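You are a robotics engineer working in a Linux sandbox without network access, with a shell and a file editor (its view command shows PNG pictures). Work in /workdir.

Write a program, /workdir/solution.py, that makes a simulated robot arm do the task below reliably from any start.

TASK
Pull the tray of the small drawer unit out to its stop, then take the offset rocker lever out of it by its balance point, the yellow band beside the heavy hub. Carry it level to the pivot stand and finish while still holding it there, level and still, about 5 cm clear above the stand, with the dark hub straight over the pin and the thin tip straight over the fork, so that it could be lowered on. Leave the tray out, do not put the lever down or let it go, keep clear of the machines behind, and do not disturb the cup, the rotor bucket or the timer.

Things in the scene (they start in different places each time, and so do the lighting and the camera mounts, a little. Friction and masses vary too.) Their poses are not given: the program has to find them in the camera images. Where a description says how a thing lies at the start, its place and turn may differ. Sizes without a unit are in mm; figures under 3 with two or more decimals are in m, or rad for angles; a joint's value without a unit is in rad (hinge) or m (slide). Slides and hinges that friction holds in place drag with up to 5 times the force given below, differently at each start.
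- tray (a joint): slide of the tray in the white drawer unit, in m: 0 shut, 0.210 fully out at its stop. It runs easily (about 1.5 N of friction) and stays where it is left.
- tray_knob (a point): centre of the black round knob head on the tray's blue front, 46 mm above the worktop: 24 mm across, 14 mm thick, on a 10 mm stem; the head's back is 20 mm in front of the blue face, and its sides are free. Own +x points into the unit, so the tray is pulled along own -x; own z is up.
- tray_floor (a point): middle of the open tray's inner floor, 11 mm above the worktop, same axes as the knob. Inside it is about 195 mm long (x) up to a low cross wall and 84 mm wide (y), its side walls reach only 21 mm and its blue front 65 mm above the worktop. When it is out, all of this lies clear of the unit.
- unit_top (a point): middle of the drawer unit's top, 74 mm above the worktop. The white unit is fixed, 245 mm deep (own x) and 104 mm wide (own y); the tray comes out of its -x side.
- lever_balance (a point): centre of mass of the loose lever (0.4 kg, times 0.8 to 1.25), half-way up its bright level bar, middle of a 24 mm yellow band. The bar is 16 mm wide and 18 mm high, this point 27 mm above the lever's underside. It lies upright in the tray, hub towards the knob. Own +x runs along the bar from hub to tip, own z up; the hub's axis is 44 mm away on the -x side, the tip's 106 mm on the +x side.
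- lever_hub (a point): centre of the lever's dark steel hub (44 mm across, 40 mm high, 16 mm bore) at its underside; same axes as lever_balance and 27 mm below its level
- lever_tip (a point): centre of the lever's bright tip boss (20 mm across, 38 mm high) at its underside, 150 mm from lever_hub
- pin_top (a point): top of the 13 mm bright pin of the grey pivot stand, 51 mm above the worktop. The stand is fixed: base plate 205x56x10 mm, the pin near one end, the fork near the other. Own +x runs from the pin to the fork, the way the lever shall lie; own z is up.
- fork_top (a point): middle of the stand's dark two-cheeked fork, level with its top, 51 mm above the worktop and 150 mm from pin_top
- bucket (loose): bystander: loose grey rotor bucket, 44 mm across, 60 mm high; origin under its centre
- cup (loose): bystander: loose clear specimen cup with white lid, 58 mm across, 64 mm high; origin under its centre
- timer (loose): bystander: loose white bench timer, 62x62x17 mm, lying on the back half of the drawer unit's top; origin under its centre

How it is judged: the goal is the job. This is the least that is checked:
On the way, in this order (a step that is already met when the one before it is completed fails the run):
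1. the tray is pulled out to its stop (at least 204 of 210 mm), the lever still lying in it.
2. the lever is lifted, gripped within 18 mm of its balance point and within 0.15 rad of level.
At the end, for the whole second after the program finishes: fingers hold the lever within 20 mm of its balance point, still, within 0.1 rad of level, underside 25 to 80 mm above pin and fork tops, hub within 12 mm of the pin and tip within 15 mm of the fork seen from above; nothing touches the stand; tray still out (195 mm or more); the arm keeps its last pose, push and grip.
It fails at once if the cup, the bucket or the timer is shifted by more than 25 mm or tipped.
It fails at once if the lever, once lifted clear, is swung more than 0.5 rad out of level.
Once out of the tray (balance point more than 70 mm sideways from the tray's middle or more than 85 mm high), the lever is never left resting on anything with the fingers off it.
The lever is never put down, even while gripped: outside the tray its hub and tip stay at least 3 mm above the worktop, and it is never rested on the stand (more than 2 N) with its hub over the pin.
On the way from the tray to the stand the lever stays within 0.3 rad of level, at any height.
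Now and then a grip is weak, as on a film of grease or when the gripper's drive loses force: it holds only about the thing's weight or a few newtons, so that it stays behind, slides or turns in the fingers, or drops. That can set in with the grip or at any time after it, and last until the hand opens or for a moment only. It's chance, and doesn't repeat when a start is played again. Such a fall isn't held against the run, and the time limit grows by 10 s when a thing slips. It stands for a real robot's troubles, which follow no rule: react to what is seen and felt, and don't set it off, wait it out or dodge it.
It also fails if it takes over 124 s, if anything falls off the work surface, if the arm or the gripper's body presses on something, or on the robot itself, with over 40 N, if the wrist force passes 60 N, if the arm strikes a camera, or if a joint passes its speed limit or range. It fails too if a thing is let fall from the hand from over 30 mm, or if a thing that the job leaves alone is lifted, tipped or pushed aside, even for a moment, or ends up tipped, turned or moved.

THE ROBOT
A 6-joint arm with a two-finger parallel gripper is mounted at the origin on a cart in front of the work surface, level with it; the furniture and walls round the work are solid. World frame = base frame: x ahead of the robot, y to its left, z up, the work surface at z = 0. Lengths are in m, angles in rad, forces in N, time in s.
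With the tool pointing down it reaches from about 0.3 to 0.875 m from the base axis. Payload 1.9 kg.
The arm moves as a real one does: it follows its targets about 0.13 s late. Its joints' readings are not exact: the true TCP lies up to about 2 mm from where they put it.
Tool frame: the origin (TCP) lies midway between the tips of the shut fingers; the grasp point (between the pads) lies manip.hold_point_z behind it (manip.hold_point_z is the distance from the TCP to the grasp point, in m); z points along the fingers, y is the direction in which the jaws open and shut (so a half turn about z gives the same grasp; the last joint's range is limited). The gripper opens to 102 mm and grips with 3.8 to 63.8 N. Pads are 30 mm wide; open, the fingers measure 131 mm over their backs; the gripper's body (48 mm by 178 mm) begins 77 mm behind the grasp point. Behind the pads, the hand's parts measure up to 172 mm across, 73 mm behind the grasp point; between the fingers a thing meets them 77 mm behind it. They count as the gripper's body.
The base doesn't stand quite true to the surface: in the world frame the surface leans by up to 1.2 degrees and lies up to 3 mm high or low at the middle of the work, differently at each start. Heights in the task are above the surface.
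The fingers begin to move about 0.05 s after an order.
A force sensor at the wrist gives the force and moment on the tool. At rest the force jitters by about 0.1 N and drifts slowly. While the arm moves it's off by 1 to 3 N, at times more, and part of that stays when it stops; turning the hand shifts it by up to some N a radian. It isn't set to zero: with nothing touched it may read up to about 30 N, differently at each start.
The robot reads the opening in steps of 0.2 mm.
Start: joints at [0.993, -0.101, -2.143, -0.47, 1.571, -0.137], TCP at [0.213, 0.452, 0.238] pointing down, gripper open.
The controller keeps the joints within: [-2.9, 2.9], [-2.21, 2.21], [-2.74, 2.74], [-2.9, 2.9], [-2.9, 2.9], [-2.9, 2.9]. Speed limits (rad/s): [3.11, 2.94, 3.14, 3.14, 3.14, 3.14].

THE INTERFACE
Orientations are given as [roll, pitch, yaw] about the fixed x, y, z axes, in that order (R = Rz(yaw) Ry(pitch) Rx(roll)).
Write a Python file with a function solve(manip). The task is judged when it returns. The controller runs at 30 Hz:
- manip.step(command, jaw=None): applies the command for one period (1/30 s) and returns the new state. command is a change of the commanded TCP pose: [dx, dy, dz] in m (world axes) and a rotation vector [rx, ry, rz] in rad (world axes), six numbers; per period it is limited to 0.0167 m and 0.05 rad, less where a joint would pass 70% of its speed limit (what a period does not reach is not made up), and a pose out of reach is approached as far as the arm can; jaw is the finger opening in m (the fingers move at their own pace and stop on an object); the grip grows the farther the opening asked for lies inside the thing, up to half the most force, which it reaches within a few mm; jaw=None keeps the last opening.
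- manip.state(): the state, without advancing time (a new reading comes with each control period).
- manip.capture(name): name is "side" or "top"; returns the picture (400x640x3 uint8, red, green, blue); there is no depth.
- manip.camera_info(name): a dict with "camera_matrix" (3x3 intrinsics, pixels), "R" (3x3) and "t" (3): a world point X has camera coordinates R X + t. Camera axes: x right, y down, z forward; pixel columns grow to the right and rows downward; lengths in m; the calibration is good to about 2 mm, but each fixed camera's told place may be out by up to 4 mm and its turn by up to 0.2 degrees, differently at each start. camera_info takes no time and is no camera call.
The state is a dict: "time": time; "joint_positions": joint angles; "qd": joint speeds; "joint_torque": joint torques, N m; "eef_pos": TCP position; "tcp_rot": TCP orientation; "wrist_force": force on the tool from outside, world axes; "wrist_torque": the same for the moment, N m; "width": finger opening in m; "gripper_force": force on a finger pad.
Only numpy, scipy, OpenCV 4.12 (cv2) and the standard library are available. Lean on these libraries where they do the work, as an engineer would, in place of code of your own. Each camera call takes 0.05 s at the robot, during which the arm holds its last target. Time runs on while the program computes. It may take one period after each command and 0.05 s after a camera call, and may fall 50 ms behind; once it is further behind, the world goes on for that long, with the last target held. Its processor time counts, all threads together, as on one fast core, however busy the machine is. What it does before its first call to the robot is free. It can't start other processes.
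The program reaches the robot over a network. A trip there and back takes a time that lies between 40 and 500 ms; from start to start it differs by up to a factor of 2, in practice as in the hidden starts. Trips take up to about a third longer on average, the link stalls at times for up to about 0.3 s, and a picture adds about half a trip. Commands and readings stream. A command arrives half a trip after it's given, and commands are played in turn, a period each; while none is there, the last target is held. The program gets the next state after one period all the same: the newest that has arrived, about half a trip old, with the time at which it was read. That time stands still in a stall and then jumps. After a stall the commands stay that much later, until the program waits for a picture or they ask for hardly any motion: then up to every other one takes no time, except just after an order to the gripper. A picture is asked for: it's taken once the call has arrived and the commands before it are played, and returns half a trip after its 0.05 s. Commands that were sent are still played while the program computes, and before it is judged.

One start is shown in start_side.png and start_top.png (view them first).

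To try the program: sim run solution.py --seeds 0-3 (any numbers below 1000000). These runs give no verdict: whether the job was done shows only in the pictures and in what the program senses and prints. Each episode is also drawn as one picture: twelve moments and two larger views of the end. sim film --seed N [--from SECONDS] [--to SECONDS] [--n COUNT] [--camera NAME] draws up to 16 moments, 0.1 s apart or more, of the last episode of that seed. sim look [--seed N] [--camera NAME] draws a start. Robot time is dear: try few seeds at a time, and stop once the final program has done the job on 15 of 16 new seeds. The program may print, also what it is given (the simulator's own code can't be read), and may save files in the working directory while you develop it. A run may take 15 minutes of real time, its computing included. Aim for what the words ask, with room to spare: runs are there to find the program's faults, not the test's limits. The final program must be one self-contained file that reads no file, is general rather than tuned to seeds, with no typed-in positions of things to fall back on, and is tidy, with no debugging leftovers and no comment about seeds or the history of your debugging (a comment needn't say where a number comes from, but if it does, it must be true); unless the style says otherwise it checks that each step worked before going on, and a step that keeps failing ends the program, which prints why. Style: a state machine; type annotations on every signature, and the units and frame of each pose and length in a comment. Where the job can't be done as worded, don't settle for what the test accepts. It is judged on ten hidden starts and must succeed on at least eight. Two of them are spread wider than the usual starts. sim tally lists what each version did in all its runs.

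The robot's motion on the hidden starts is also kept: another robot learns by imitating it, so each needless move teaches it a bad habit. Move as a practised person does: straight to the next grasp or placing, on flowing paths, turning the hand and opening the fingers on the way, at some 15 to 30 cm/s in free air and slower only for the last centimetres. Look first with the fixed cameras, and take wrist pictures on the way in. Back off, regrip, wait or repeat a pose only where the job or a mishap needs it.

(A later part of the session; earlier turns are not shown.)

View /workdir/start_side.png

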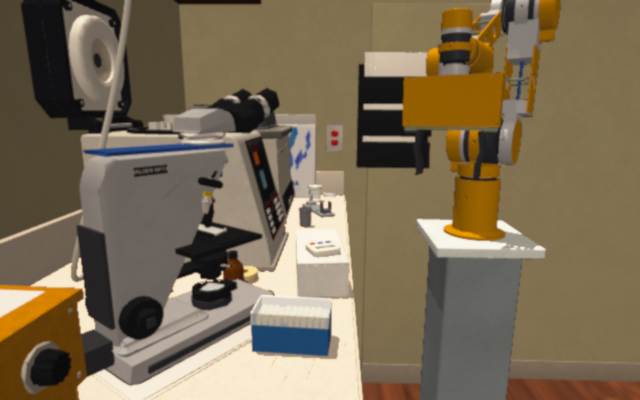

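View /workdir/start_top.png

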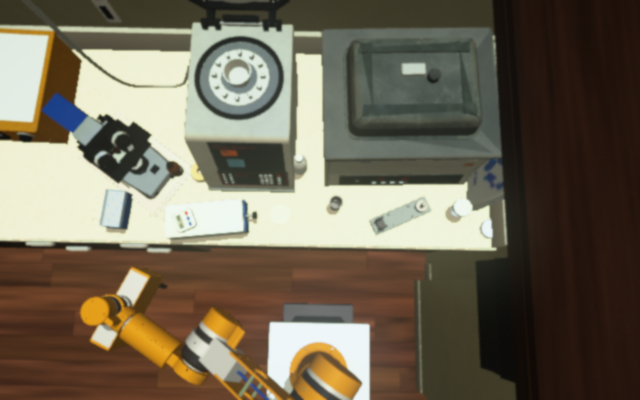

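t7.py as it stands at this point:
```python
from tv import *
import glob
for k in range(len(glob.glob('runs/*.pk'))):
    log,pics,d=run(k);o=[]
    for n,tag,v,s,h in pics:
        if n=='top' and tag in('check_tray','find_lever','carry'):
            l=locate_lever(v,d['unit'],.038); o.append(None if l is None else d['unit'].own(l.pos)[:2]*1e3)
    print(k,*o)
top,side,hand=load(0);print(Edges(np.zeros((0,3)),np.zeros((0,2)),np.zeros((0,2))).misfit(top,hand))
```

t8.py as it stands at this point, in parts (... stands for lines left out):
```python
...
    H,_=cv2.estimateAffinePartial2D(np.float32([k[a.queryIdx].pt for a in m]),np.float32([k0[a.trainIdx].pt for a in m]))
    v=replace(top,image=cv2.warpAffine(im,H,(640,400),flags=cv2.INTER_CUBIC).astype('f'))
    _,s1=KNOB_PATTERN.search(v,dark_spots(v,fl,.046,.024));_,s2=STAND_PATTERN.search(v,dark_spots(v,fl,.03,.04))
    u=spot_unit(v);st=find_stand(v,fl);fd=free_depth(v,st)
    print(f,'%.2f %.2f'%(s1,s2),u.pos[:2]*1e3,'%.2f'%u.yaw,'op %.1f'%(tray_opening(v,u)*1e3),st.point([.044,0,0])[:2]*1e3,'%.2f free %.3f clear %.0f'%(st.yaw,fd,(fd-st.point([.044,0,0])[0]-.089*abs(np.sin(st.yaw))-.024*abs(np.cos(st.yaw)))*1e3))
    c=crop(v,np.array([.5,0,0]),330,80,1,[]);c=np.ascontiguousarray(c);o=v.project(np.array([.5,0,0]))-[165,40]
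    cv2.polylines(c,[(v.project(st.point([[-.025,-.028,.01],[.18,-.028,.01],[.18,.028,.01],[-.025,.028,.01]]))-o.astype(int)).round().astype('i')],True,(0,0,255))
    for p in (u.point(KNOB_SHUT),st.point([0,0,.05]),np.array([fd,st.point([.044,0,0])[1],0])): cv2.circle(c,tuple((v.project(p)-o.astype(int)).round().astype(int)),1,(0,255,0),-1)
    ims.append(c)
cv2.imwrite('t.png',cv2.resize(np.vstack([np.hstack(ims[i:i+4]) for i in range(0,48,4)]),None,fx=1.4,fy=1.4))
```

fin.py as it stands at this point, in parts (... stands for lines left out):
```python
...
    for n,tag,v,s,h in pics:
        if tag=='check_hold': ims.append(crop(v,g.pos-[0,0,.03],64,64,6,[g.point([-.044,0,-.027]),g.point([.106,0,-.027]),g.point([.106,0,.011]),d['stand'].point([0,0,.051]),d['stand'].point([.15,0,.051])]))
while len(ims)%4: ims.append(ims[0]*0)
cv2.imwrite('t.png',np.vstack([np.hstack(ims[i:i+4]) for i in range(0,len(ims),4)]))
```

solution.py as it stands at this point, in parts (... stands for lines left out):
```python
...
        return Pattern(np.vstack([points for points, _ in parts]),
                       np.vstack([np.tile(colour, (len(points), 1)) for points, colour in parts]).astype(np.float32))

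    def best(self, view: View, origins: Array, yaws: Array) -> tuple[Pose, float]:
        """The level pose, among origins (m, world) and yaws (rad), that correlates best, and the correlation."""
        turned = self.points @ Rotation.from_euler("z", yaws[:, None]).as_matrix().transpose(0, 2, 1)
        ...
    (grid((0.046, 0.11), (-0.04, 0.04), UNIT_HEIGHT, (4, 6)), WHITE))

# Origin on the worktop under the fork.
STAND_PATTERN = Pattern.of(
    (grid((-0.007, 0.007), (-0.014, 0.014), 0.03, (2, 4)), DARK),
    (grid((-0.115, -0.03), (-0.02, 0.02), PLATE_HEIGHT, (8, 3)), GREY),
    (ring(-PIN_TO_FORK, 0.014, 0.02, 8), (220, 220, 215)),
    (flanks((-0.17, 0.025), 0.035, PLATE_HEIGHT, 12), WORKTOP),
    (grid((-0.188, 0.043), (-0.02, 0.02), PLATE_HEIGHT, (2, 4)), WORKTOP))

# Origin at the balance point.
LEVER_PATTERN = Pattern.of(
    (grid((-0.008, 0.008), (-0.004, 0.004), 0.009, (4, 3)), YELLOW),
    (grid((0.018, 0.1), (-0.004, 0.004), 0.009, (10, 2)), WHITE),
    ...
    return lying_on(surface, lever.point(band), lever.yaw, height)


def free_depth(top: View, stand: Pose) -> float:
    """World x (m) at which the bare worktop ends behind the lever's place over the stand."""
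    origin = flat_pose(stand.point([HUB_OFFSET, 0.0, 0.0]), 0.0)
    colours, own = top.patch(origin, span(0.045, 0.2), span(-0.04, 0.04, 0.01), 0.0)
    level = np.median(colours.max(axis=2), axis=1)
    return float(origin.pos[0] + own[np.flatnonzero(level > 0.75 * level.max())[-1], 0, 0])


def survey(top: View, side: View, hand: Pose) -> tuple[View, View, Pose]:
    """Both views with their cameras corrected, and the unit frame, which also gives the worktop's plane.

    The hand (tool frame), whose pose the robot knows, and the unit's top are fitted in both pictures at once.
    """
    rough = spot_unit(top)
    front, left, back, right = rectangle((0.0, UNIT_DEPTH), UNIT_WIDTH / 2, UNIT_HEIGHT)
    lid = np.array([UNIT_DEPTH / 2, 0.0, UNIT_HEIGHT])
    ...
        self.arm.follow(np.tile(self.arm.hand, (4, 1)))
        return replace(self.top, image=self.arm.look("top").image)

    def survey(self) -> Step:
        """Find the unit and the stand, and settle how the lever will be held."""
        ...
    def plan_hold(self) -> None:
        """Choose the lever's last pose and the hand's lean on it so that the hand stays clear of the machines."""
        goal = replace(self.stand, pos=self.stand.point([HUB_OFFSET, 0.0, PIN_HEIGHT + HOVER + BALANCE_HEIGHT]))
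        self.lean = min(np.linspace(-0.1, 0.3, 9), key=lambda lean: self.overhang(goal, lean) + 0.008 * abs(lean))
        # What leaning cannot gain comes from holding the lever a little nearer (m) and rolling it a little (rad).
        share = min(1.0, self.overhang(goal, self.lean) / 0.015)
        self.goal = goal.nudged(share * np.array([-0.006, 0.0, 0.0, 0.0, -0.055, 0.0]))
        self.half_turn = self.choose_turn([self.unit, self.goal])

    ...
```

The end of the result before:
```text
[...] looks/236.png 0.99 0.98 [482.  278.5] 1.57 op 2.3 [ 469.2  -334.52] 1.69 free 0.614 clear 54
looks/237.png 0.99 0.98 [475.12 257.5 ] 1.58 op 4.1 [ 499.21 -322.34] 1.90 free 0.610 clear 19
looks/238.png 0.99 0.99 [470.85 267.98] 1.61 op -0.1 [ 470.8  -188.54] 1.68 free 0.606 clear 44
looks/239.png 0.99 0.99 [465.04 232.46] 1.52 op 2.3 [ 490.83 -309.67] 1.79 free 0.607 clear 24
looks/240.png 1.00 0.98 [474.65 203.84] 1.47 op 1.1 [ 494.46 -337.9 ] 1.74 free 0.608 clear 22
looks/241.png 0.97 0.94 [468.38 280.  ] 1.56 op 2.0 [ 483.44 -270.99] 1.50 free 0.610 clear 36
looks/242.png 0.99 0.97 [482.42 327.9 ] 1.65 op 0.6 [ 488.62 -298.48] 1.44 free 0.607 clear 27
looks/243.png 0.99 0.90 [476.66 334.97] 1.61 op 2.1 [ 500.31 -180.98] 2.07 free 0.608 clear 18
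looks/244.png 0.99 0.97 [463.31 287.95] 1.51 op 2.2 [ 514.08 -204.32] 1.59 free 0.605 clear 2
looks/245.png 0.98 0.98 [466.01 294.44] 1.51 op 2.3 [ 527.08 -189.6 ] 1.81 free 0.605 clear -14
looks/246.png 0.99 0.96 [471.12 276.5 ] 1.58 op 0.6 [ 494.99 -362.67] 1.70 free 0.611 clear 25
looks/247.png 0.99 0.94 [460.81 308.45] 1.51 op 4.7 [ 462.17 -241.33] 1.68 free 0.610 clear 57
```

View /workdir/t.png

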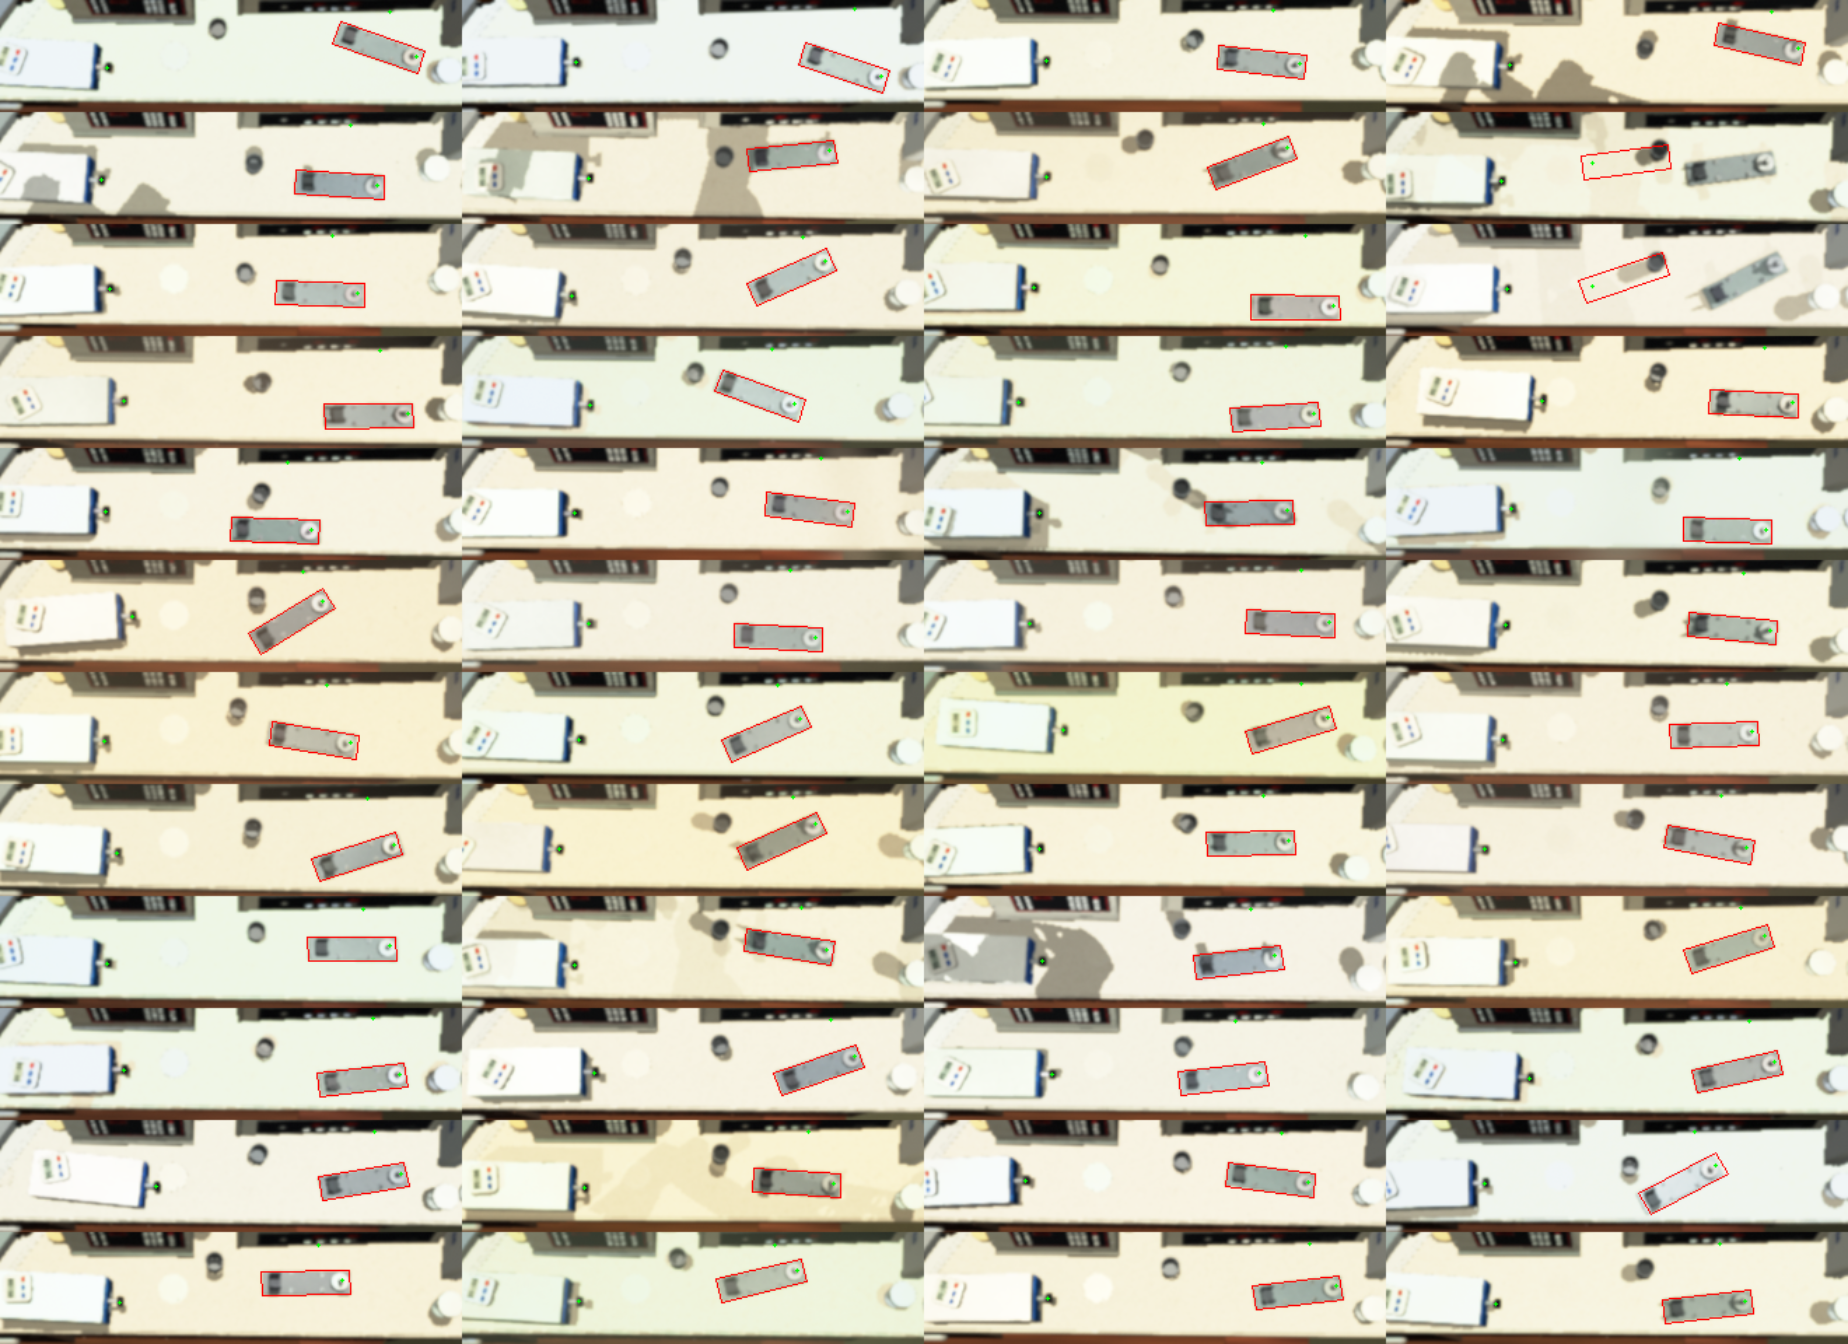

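```bash
cd /workdir; python3 - <<'E'
s=open('solution.py').read()
a=s.index("    def best(self");b=s.index("def grid(")
s=s[:a]+'''    def best(self, view: View, origins: Array, yaws: Array) -> list[tuple[float, int, float]]:
        """(Correlation, index, yaw) for each of origins (m, world) at its best of yaws (rad), best first."""
        turned = self.points @ Rotation.from_euler("z", yaws[:, None]).as_matrix().transpose(0, 2, 1)
        pixels = view.project(origins[:, None, None] + turned).reshape(-1, len(self.points), 2)
        seen = view.colours(pixels, cv2.INTER_LINEAR).reshape(len(pixels), -1)
        scores = cv2.matchTemplate(seen, self.colours.reshape(1, -1), cv2.TM_CCOEFF_NORMED).reshape(len(origins), -1)
        return sorted(((float(row.max()), k, float(yaws[row.argmax()])) for k, row in enumerate(scores)), reverse=True)

    def refine(self, view: View, origin: Array, yaw: float) -> tuple[Pose, float]:
        """The level pose near origin (m, world) and yaw (rad) that correlates best, and the correlation."""
        score = 0.0
        for step in (0.005, 0.002, 0.0007):
            origins = origin + grid((-2 * step, 2 * step), (-2 * step, 2 * step), 0.0, (5, 5))
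            score, k, yaw = self.best(view, origins, yaw + 10 * step * np.arange(-2, 3))[0]
            origin = origins[k]
        return flat_pose(origin, yaw), score

    def search(self, view: View, origins: Array) -> tuple[Pose, float]:
        """The best pose near any of origins (m, world) at any heading, and its correlation."""
        leads = self.best(view, origins, np.linspace(-np.pi, np.pi, 60, endpoint=False))[:5]
        return max((self.refine(view, origins[k], yaw) for _, k, yaw in leads), key=lambda found: found[1])


'''+s[b:]
a=s.index("STAND_PATTERN = ");b=s.index("# Origin at the balance")
s=s[:a]+'''STAND_PATTERN = Pattern.of(
    (grid((-0.006, 0.006), (-0.012, 0.012), 0.03, (2, 2)), DARK),
    (grid((-0.118, -0.03), (-0.02, 0.02), PLATE_HEIGHT, (8, 3)), GREY),
    (flanks((-0.125, -0.085), 0.021, PLATE_HEIGHT, 6), GREY),
    (ring(-PIN_TO_FORK, 0.014, 0.02, 6), (215, 215, 210)),
    (flanks((-0.17, 0.025), 0.036, PLATE_HEIGHT, 14), WORKTOP),
    (grid((-0.188, 0.043), (-0.02, 0.02), PLATE_HEIGHT, (2, 3)), WORKTOP))

'''+s[b:]
a=s.index("def free_depth");b=s.index("def survey")
s=s[:a]+'''def free_depth(top: View, stand: Pose) -> float:
    """World x (m) at which the worktop meets the dark foot of the machine behind the lever's place."""
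    origin = flat_pose(stand.point([HUB_OFFSET, 0.0, 0.0]), 0.0)
    depths = span(0.045, 0.22)
    colours, _ = top.patch(origin, depths, span(-0.06, 0.06, 0.005), 0.0)
    level = np.median(colours.max(axis=2), axis=1)
    if level.min() > 0.5 * level.max():  # nothing dark within the hand's reach
        return float(origin.pos[0] + depths[-1])
    dark = int(np.argmax(level < level.min() + 0.2 * np.ptp(level)))
    before = level[max(0, dark - 20):dark + 1]
    return float(origin.pos[0] + depths[dark - int(np.argmax(before[::-1] > 0.75 * before.max()))])


'''+s[b:]
s=s.replace("np.linspace(-0.1, 0.3, 9)","np.linspace(-0.1, 0.4, 11)")
s=s.replace('''        share = min(1.0, self.overhang(goal, self.lean) / 0.015)
''','''        # Part of the gap is given up before the last of that is used.
        share = np.interp(self.overhang(goal, self.lean), [0.0, 0.012, 0.017, 0.025], [0.0, 0.8, 0.8, 1.3])
''')
open('solution.py','w').write(s)
t=open('t8.py').read()
t=t.replace("    u=spot_unit(v)","    o=dark_spots(v,fl,.03,.04);rs=[STAND_PATTERN.refine(v,o[k],y) for _,k,y in STAND_PATTERN.best(v,o,np.linspace(-np.pi,np.pi,60,endpoint=False))[:8]];bi=np.argmax([r[1] for r in rs]);s3=max([r[1] for r in rs if np.linalg.norm(r[0].pos-rs[bi][0].pos)>.04]);print('rank',bi,'next %.2f'%s3,end=' ')\n    o=dark_spots(v,fl,.046,.024);rs=[KNOB_PATTERN.refine(v,o[k],y) for _,k,y in KNOB_PATTERN.best(v,o,np.linspace(-np.pi,np.pi,60,endpoint=False))[:8]];bi=np.argmax([r[1] for r in rs]);s3=max([r[1] for r in rs if np.linalg.norm(r[0].pos-rs[bi][0].pos)>.04]);print('rank',bi,'next %.2f'%s3,end=' ')\n    u=spot_unit(v)")
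t=t.replace("range(0,48,4)","range(0,len(ims),4)")
open('t8.py','w').write(t)
E
for s in $(seq 250 5 405); do f=$(sim look --seed $s --camera top | cut -d' ' -f2); mv $f looks/$s.png; done; python3 t8.py; python3 t7.py | tr '\n' ' '
```

View /workdir/t.png

```text
rank 0 next 0.73 rank 0 next 0.87 looks/200.png 0.99 0.99 [470.83 315.26] 1.52 op 2.7 [ 510.98 -373.01] 1.24 free 0.609 clear 6
rank 0 next 0.72 rank 0 next 0.82 looks/201.png 0.99 0.96 [481.52 302.  ] 1.56 op 2.8 [ 463.48 -379.66] 1.25 free 0.615 clear 60
rank 0 next 0.73 rank 0 next 0.88 looks/202.png 1.00 0.99 [482.04 282.69] 1.60 op 3.0 [ 483.38 -278.05] 1.46 free 0.612 clear 38
rank 0 next 0.70 rank 0 next 0.80 looks/203.png 0.94 0.97 [476.39 276.61] 1.50 op 1.0 [ 523.2  -362.55] 1.34 free 0.611 clear -4
rank 0 next 0.73 rank 0 next 0.88 looks/204.png 0.98 0.98 [468.64 329.69] 1.55 op 2.4 [ 459.82 -282.08] 1.51 free 0.606 clear 56
rank 0 next 0.76 rank 0 next 0.81 looks/205.png 0.99 0.90 [472.96 269.99] 1.54 op 2.7 [ 533.9  -261.92] 1.67 free 0.607 clear -18
rank 0 next 0.78 rank 0 next 0.85 looks/206.png 0.99 0.94 [476.48 280.98] 1.53 op 2.7 [ 526.74 -255.04] 1.94 free 0.611 clear -8
rank 0 next 0.74 rank 0 next 0.88 looks/207.png 0.99 0.96 [465.86 297.69] 1.54 op 3.4 [ 504.4  -289.87] 1.72 free 0.602 clear 6
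rank 0 next 0.70 rank 0 next 0.88 looks/208.png 0.98 0.98 [473.53 309.51] 1.68 op 1.2 [ 467.9  -236.61] 1.54 free 0.611 clear 53
rank 0 next 0.72 rank 0 next 0.81 looks/209.png 1.00 0.98 [460.61 310.19] 1.49 op 3.4 [ 526.95 -267.44] 1.99 free 0.607 clear -11
rank 0 next 0.73 rank 0 next 0.84 looks/210.png 0.99 0.97 [477.57 310.7 ] 1.57 op 1.2 [ 437.58 -354.14] 1.57 free 0.612 clear 85
rank 0 next 0.80 rank 0 next 0.90 looks/211.png 0.99 0.96 [473.52 283.28] 1.61 op 4.4 [ 517.47 -324.65] 2.04 free 0.611 clear 4
rank 0 next 0.83 rank 0 next 0.83 looks/212.png 0.99 0.96 [473.64 278.98] 1.60 op 3.4 [ 446.28 -349.39] 1.58 free 0.605 clear 70
rank 0 next 0.69 rank 0 next 0.85 looks/213.png 1.00 0.96 [466.6  268.96] 1.52 op 2.0 [ 482.66 -184.76] 1.23 free 0.606 clear 31
rank 0 next 0.71 rank 0 next 0.84 looks/214.png 0.99 0.99 [471.85 344.7 ] 1.58 op 2.0 [ 445.62 -308.27] 1.64 free 0.612 clear 76
rank 0 next 0.72 rank 0 next 0.89 looks/215.png 0.98 0.95 [475.92 202.94] 1.51 op 2.7 [ 473.17 -347.81] 1.52 free 0.610 clear 47
rank 0 next 0.71 rank 0 next 0.87 looks/216.png 0.99 0.99 [477.48 320.  ] 1.58 op 2.2 [ 438.37 -132.11] 1.53 free 0.601 clear 73
rank 0 next 0.72 rank 0 next 0.88 looks/217.png 0.99 0.98 [473.36 303.29] 1.59 op 1.7 [ 485.37 -300.86] 1.44 free 0.612 clear 36
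rank 0 next 0.76 rank 0 next 0.86 looks/218.png 0.97 0.95 [472.59 298.27] 1.61 op 2.6 [ 480.87 -249.65] 1.59 free 0.603 clear 32
rank 0 next 0.69 rank 0 next 0.86 looks/219.png 0.99 0.96 [482.55 273.95] 1.63 op 2.3 [ 439.52 -286.68] 1.54 free 0.615 clear 85
rank 0 next 0.71 rank 0 next 0.88 looks/220.png 0.98 0.97 [492.78 258.69] 1.60 op 1.5 [ 507.32 -167.07] 2.12 free 0.608 clear 13
rank 0 next 0.75 rank 0 next 0.88 looks/221.png 0.99 0.99 [477.25 270.3 ] 1.58 op 2.1 [ 450.08 -227.62] 1.52 free 0.612 clear 72
rank 0 next 0.75 rank 0 next 0.86 looks/222.png 0.98 0.98 [475.38 318.96] 1.62 op 2.2 [ 483.02 -344.62] 1.53 free 0.612 clear 39
rank 0 next 0.72 rank 0 next 0.87 looks/223.png 0.99 0.96 [475.38 286.27] 1.53 op 2.4 [ 468.57 -301.31] 1.47 free 0.608 clear 48
rank 0 next 0.71 rank 0 next 0.79 looks/224.png 0.98 0.95 [464.84 321.3 ] 1.55 op 3.3 [ 468.68 -222.21] 1.42 free 0.607 clear 46
rank 0 next 0.71 rank 0 next 0.81 looks/225.png 0.99 0.98 [469.43 292.7 ] 1.57 op 2.3 [ 501.2 -198.3] 1.98 free 0.606 clear 14
rank 0 next 0.69 rank 0 next 0.87 looks/226.png 0.99 0.94 [491.58 241.98] 1.53 op 1.6 [ 507.92 -345.38] 1.86 free 0.610 clear 10
rank 0 next 0.72 rank 0 next 0.86 looks/227.png 0.99 0.98 [469.34 292.99] 1.55 op 1.4 [ 486.88 -256.68] 1.61 free 0.610 clear 33
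rank 0 next 0.72 rank 0 next 0.85 looks/228.png 0.98 0.98 [466.78 292.9 ] 1.49 op 1.6 [ 472.46 -321.7 ] 1.88 free 0.601 clear 37
rank 0 next 0.76 rank 0 next 0.81 looks/229.png 0.99 0.93 [473.78 338.  ] 1.58 op 2.6 [ 514.09 -234.85] 2.00 free 0.607 clear 2
rank 0 next 0.72 rank 0 next 0.88 looks/230.png 1.00 0.98 [473.5  295.92] 1.64 op 2.6 [ 493.99 -253.15] 1.59 free 0.610 clear 27
rank 0 next 0.71 rank 0 next 0.82 looks/231.png 0.99 0.94 [473.52 336.3 ] 1.56 op 4.5 [ 485.88 -244.58] 1.39 free 0.611 clear 33
rank 0 next 0.71 rank 0 next 0.86 looks/232.png 0.99 0.99 [469.84 314.7 ] 1.55 op 1.8 [ 509.68 -311.56] 1.58 free 0.608 clear 9
rank 0 next 0.74 rank 0 next 0.89 looks/233.png 0.99 0.98 [465.96 304.29] 1.54 op 2.0 [ 509.24 -254.25] 1.42 free 0.608 clear 7
rank 0 next 0.67 rank 0 next 0.83 looks/234.png 0.96 0.92 [475.39 291.29] 1.55 op 2.8 [ 481.63 -223.93] 1.70 free 0.609 clear 36
rank 0 next 0.72 rank 0 next 0.84 looks/235.png 0.97 0.96 [471.64 265.29] 1.55 op 1.1 [ 519.21 -290.99] 1.87 free 0.611 clear -0
rank 0 next 0.73 rank 0 next 0.87 looks/236.png 0.99 0.99 [482.19 278.7 ] 1.56 op 2.5 [ 469.14 -334.58] 1.69 free 0.614 clear 54
rank 0 next 0.71 rank 0 next 0.85 looks/237.png 0.99 0.98 [474.88 257.7 ] 1.58 op 4.3 [ 499.16 -322.4 ] 1.90 free 0.610 clear 19
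rank 0 next 0.71 rank 0 next 0.88 looks/238.png 0.99 0.98 [471.78 268.3 ] 1.58 op 0.3 [ 470.68 -188.71] 1.68 free 0.606 clear 44
rank 0 next 0.72 rank 0 next 0.87 looks/239.png 0.99 0.99 [465.15 232.28] 1.53 op 2.1 [ 490.62 -309.67] 1.79 free 0.607 clear 24
rank 0 next 0.73 rank 0 next 0.85 looks/240.png 1.00 0.98 [474.12 204.15] 1.47 op 1.4 [ 494.37 -337.88] 1.74 free 0.608 clear 22
rank 0 next 0.73 rank 0 next 0.80 looks/241.png 0.97 0.94 [468.51 280.3 ] 1.55 op 2.4 [ 483.31 -271.01] 1.50 free 0.611 clear 37
rank 0 next 0.74 rank 0 next 0.84 looks/242.png 0.99 0.98 [482.4  328.22] 1.64 op 1.1 [ 488.71 -298.44] 1.44 free 0.607 clear 27
rank 0 next 0.66 rank 0 next 0.87 looks/243.png 0.99 0.85 [476.89 334.97] 1.61 op 2.1 [ 502.71 -185.68] 2.06 free 0.608 clear 15
rank 1 next 0.65 rank 0 next 0.83 looks/244.png 0.99 0.98 [465.54 287.5 ] 1.46 op 1.7 [ 514.15 -204.33] 1.59 free 0.605 clear 1
rank 0 next 0.67 rank 0 next 0.82 looks/245.png 0.98 0.98 [465.75 294.25] 1.52 op 2.1 [ 527.02 -189.7 ] 1.81 free 0.605 clear -14
rank 0 next 0.74 rank 0 next 0.87 looks/246.png 0.99 0.98 [470.87 276.69] 1.60 op 0.6 [ 494.9  -362.75] 1.69 free 0.611 clear 25
rank 0 next 0.73 rank 0 next 0.85 looks/247.png 0.99 0.95 [461.39 307.91] 1.50 op 4.2 [ 462.11 -241.37] 1.68 free 0.610 clear 57
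rank 0 next 0.77 rank 0 next 0.84 looks/250.png 0.99 0.98 [465.9  312.26] 1.52 op 3.4 [ 460.82 -317.51] 1.52 free 0.612 clear 61
rank 0 next 0.69 rank 0 next 0.88 looks/255.png 0.99 0.95 [474.64 293.69] 1.55 op 1.6 [ 452.87 -228.67] 1.76 free 0.603 clear 58
rank 0 next 0.69 rank 0 next 0.84 looks/260.png 0.99 0.97 [473.45 318.25] 1.52 op 2.3 [ 463.33 -310.04] 1.75 free 0.610 clear 55
rank 0 next 0.70 rank 0 next 0.83 looks/265.png 0.99 0.98 [475.56 338.69] 1.54 op 1.6 [ 459.81 -286.44] 1.22 free 0.611 clear 59
rank 0 next 0.73 rank 0 next 0.87 looks/270.png 1.00 0.99 [473.45 204.7 ] 1.56 op 2.6 [ 452.26 -333.52] 1.47 free 0.614 clear 71
rank 0 next 0.69 rank 0 next 0.83 looks/275.png 0.99 0.98 [477.94 212.68] 1.60 op -0.4 [ 482.37 -296.41] 1.59 free 0.606 clear 34
rank 0 next 0.71 rank 0 next 0.87 looks/280.png 0.94 0.95 [483.1  315.62] 1.64 op 0.7 [ 450.47 -203.29] 1.49 free 0.606 clear 65
rank 0 next 0.78 rank 0 next 0.85 looks/285.png 0.99 0.94 [468.92 192.7 ] 1.56 op 2.5 [ 467.65 -371.56] 1.16 free 0.608 clear 49
rank 0 next 0.71 rank 0 next 0.85 looks/290.png 0.99 0.98 [469.37 262.94] 1.51 op 1.1 [ 513.43 -160.84] 1.91 free 0.608 clear 3
rank 0 next 0.71 rank 0 next 0.86 looks/295.png 0.99 0.98 [478.24 199.8 ] 1.46 op 1.4 [ 441.75 -360.26] 1.47 free 0.610 clear 77
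rank 0 next 0.75 rank 0 next 0.85 looks/300.png 0.98 0.96 [468.86 304.99] 1.54 op 3.6 [ 502.16 -314.46] 1.91 free 0.609 clear 15
rank 0 next 0.72 rank 0 next 0.87 looks/305.png 0.99 0.99 [477.44 315.29] 1.55 op 1.9 [ 499.09 -279.03] 1.54 free 0.611 clear 22
rank 0 next 0.73 rank 0 next 0.83 looks/310.png 1.00 0.98 [474.04 341.69] 1.60 op 3.1 [ 469.98 -251.7 ] 1.71 free 0.608 clear 47
rank 0 next 0.73 rank 0 next 0.85 looks/315.png 0.99 0.97 [472.83 225.3 ] 1.57 op 1.4 [ 493.34 -322.3 ] 1.61 free 0.610 clear 27
rank 0 next 0.71 rank 0 next 0.87 looks/320.png 1.00 0.98 [478.08 314.7 ] 1.58 op 2.0 [ 494.95 -149.84] 1.61 free 0.603 clear 18
rank 0 next 0.69 rank 0 next 0.83 looks/325.png 0.98 0.98 [468.18 338.  ] 1.58 op 0.2 [ 507.85 -201.78] 1.82 free 0.604 clear 4
rank 0 next 0.69 rank 0 next 0.86 looks/330.png 0.99 0.98 [472.24 346.24] 1.51 op 2.5 [ 438.52 -204.3 ] 1.36 free 0.600 clear 69
rank 0 next 0.68 rank 0 next 0.90 looks/335.png 0.96 0.87 [463.85 295.3 ] 1.58 op 2.9 [ 494.44 -246.54] 1.41 free 0.603 clear 17
rank 0 next 0.75 rank 0 next 0.86 looks/340.png 0.99 0.99 [495.   180.71] 1.71 op 1.5 [ 447.87 -404.62] 1.63 free 0.615 clear 77
rank 0 next 0.71 rank 0 next 0.89 looks/345.png 0.97 0.94 [469.18 283.25] 1.63 op 2.8 [ 529.42 -345.84] 1.89 free 0.614 clear -7
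rank 0 next 0.71 rank 0 next 0.84 looks/350.png 0.99 0.99 [480.66 292.99] 1.59 op 3.0 [ 503.4  -368.44] 1.71 free 0.611 clear 17
rank 0 next 0.75 rank 0 next 0.85 looks/355.png 0.99 0.98 [469.55 321.95] 1.51 op 2.4 [ 489.58 -196.6 ] 1.93 free 0.604 clear 22
rank 0 next 0.69 rank 0 next 0.84 looks/360.png 0.98 0.98 [472.58 290.  ] 1.58 op 2.0 [ 506.2  -336.59] 1.92 free 0.606 clear 8
rank 0 next 0.70 rank 0 next 0.84 looks/365.png 0.99 0.98 [475.3  322.97] 1.53 op 3.1 [ 505.07 -265.  ] 2.02 free 0.609 clear 13
rank 0 next 0.69 rank 0 next 0.86 looks/370.png 0.97 0.98 [469.44 330.69] 1.55 op 2.0 [ 459.02 -333.97] 1.55 free 0.604 clear 56
rank 0 next 0.69 rank 0 next 0.88 looks/375.png 0.96 0.97 [476.62 333.7 ] 1.56 op 1.4 [ 479.32 -326.18] 1.29 free 0.611 clear 40
rank 0 next 0.71 rank 0 next 0.87 looks/380.png 0.99 0.98 [475.53 244.93] 1.64 op 1.5 [ 515.48 -299.19] 1.55 free 0.616 clear 12
rank 0 next 0.72 rank 0 next 0.88 looks/385.png 0.99 0.98 [475.82 304.98] 1.61 op 3.6 [ 522.88 -327.62] 1.32 free 0.613 clear -2
rank 0 next 0.72 rank 0 next 0.89 looks/390.png 0.99 0.97 [477.28 327.7 ] 1.58 op 3.8 [ 460.19 -282.8 ] 1.25 free 0.611 clear 59
rank 0 next 0.74 rank 0 next 0.88 looks/395.png 1.00 0.99 [464.06 309.69] 1.59 op 2.3 [ 480.71 -309.96] 1.65 free 0.610 clear 38
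rank 0 next 0.69 rank 0 next 0.89 looks/400.png 0.99 0.89 [478.56 316.29] 1.54 op 4.0 [ 527.62 -229.3 ] 2.19 free 0.609 clear -5
rank 0 next 0.68 rank 0 next 0.83 looks/405.png 0.99 0.99 [462.47 258.7 ] 1.57 op 0.8 [ 479.03 -224.19] 1.30 free 0.605 clear 34
0 [-131.55    6.22] [-131.8     7.91] 1 [-134.85    0.56] 2 [-137.09    5.69] 3 [-137.1     5.69] 4 [-132.56   -1.08] 5 [-136.71    0.36] [-136.18    1.85] 6 [-137.45   -2.86] 7 [-133.24   -0.24] [-324.93   -2.41] [-324.71    0.34] [-323.62    2.75] [-322.55    5.19] [-321.16    7.83] 8 [-134.62    0.75] [-134.61    0.22] 9 [-134.3    -1.78] 10 [-134.95   -1.57] 11 [-135.57    4.17] 12 [-4.03 -1.83] [-132.57   -1.08] [-376.2    17.56] 13 [-137.45   -2.86] None None None None 14 [-135.47    2.57] 15 [-133.08    1.16] 16 [-132.21    3.5 ] []
```

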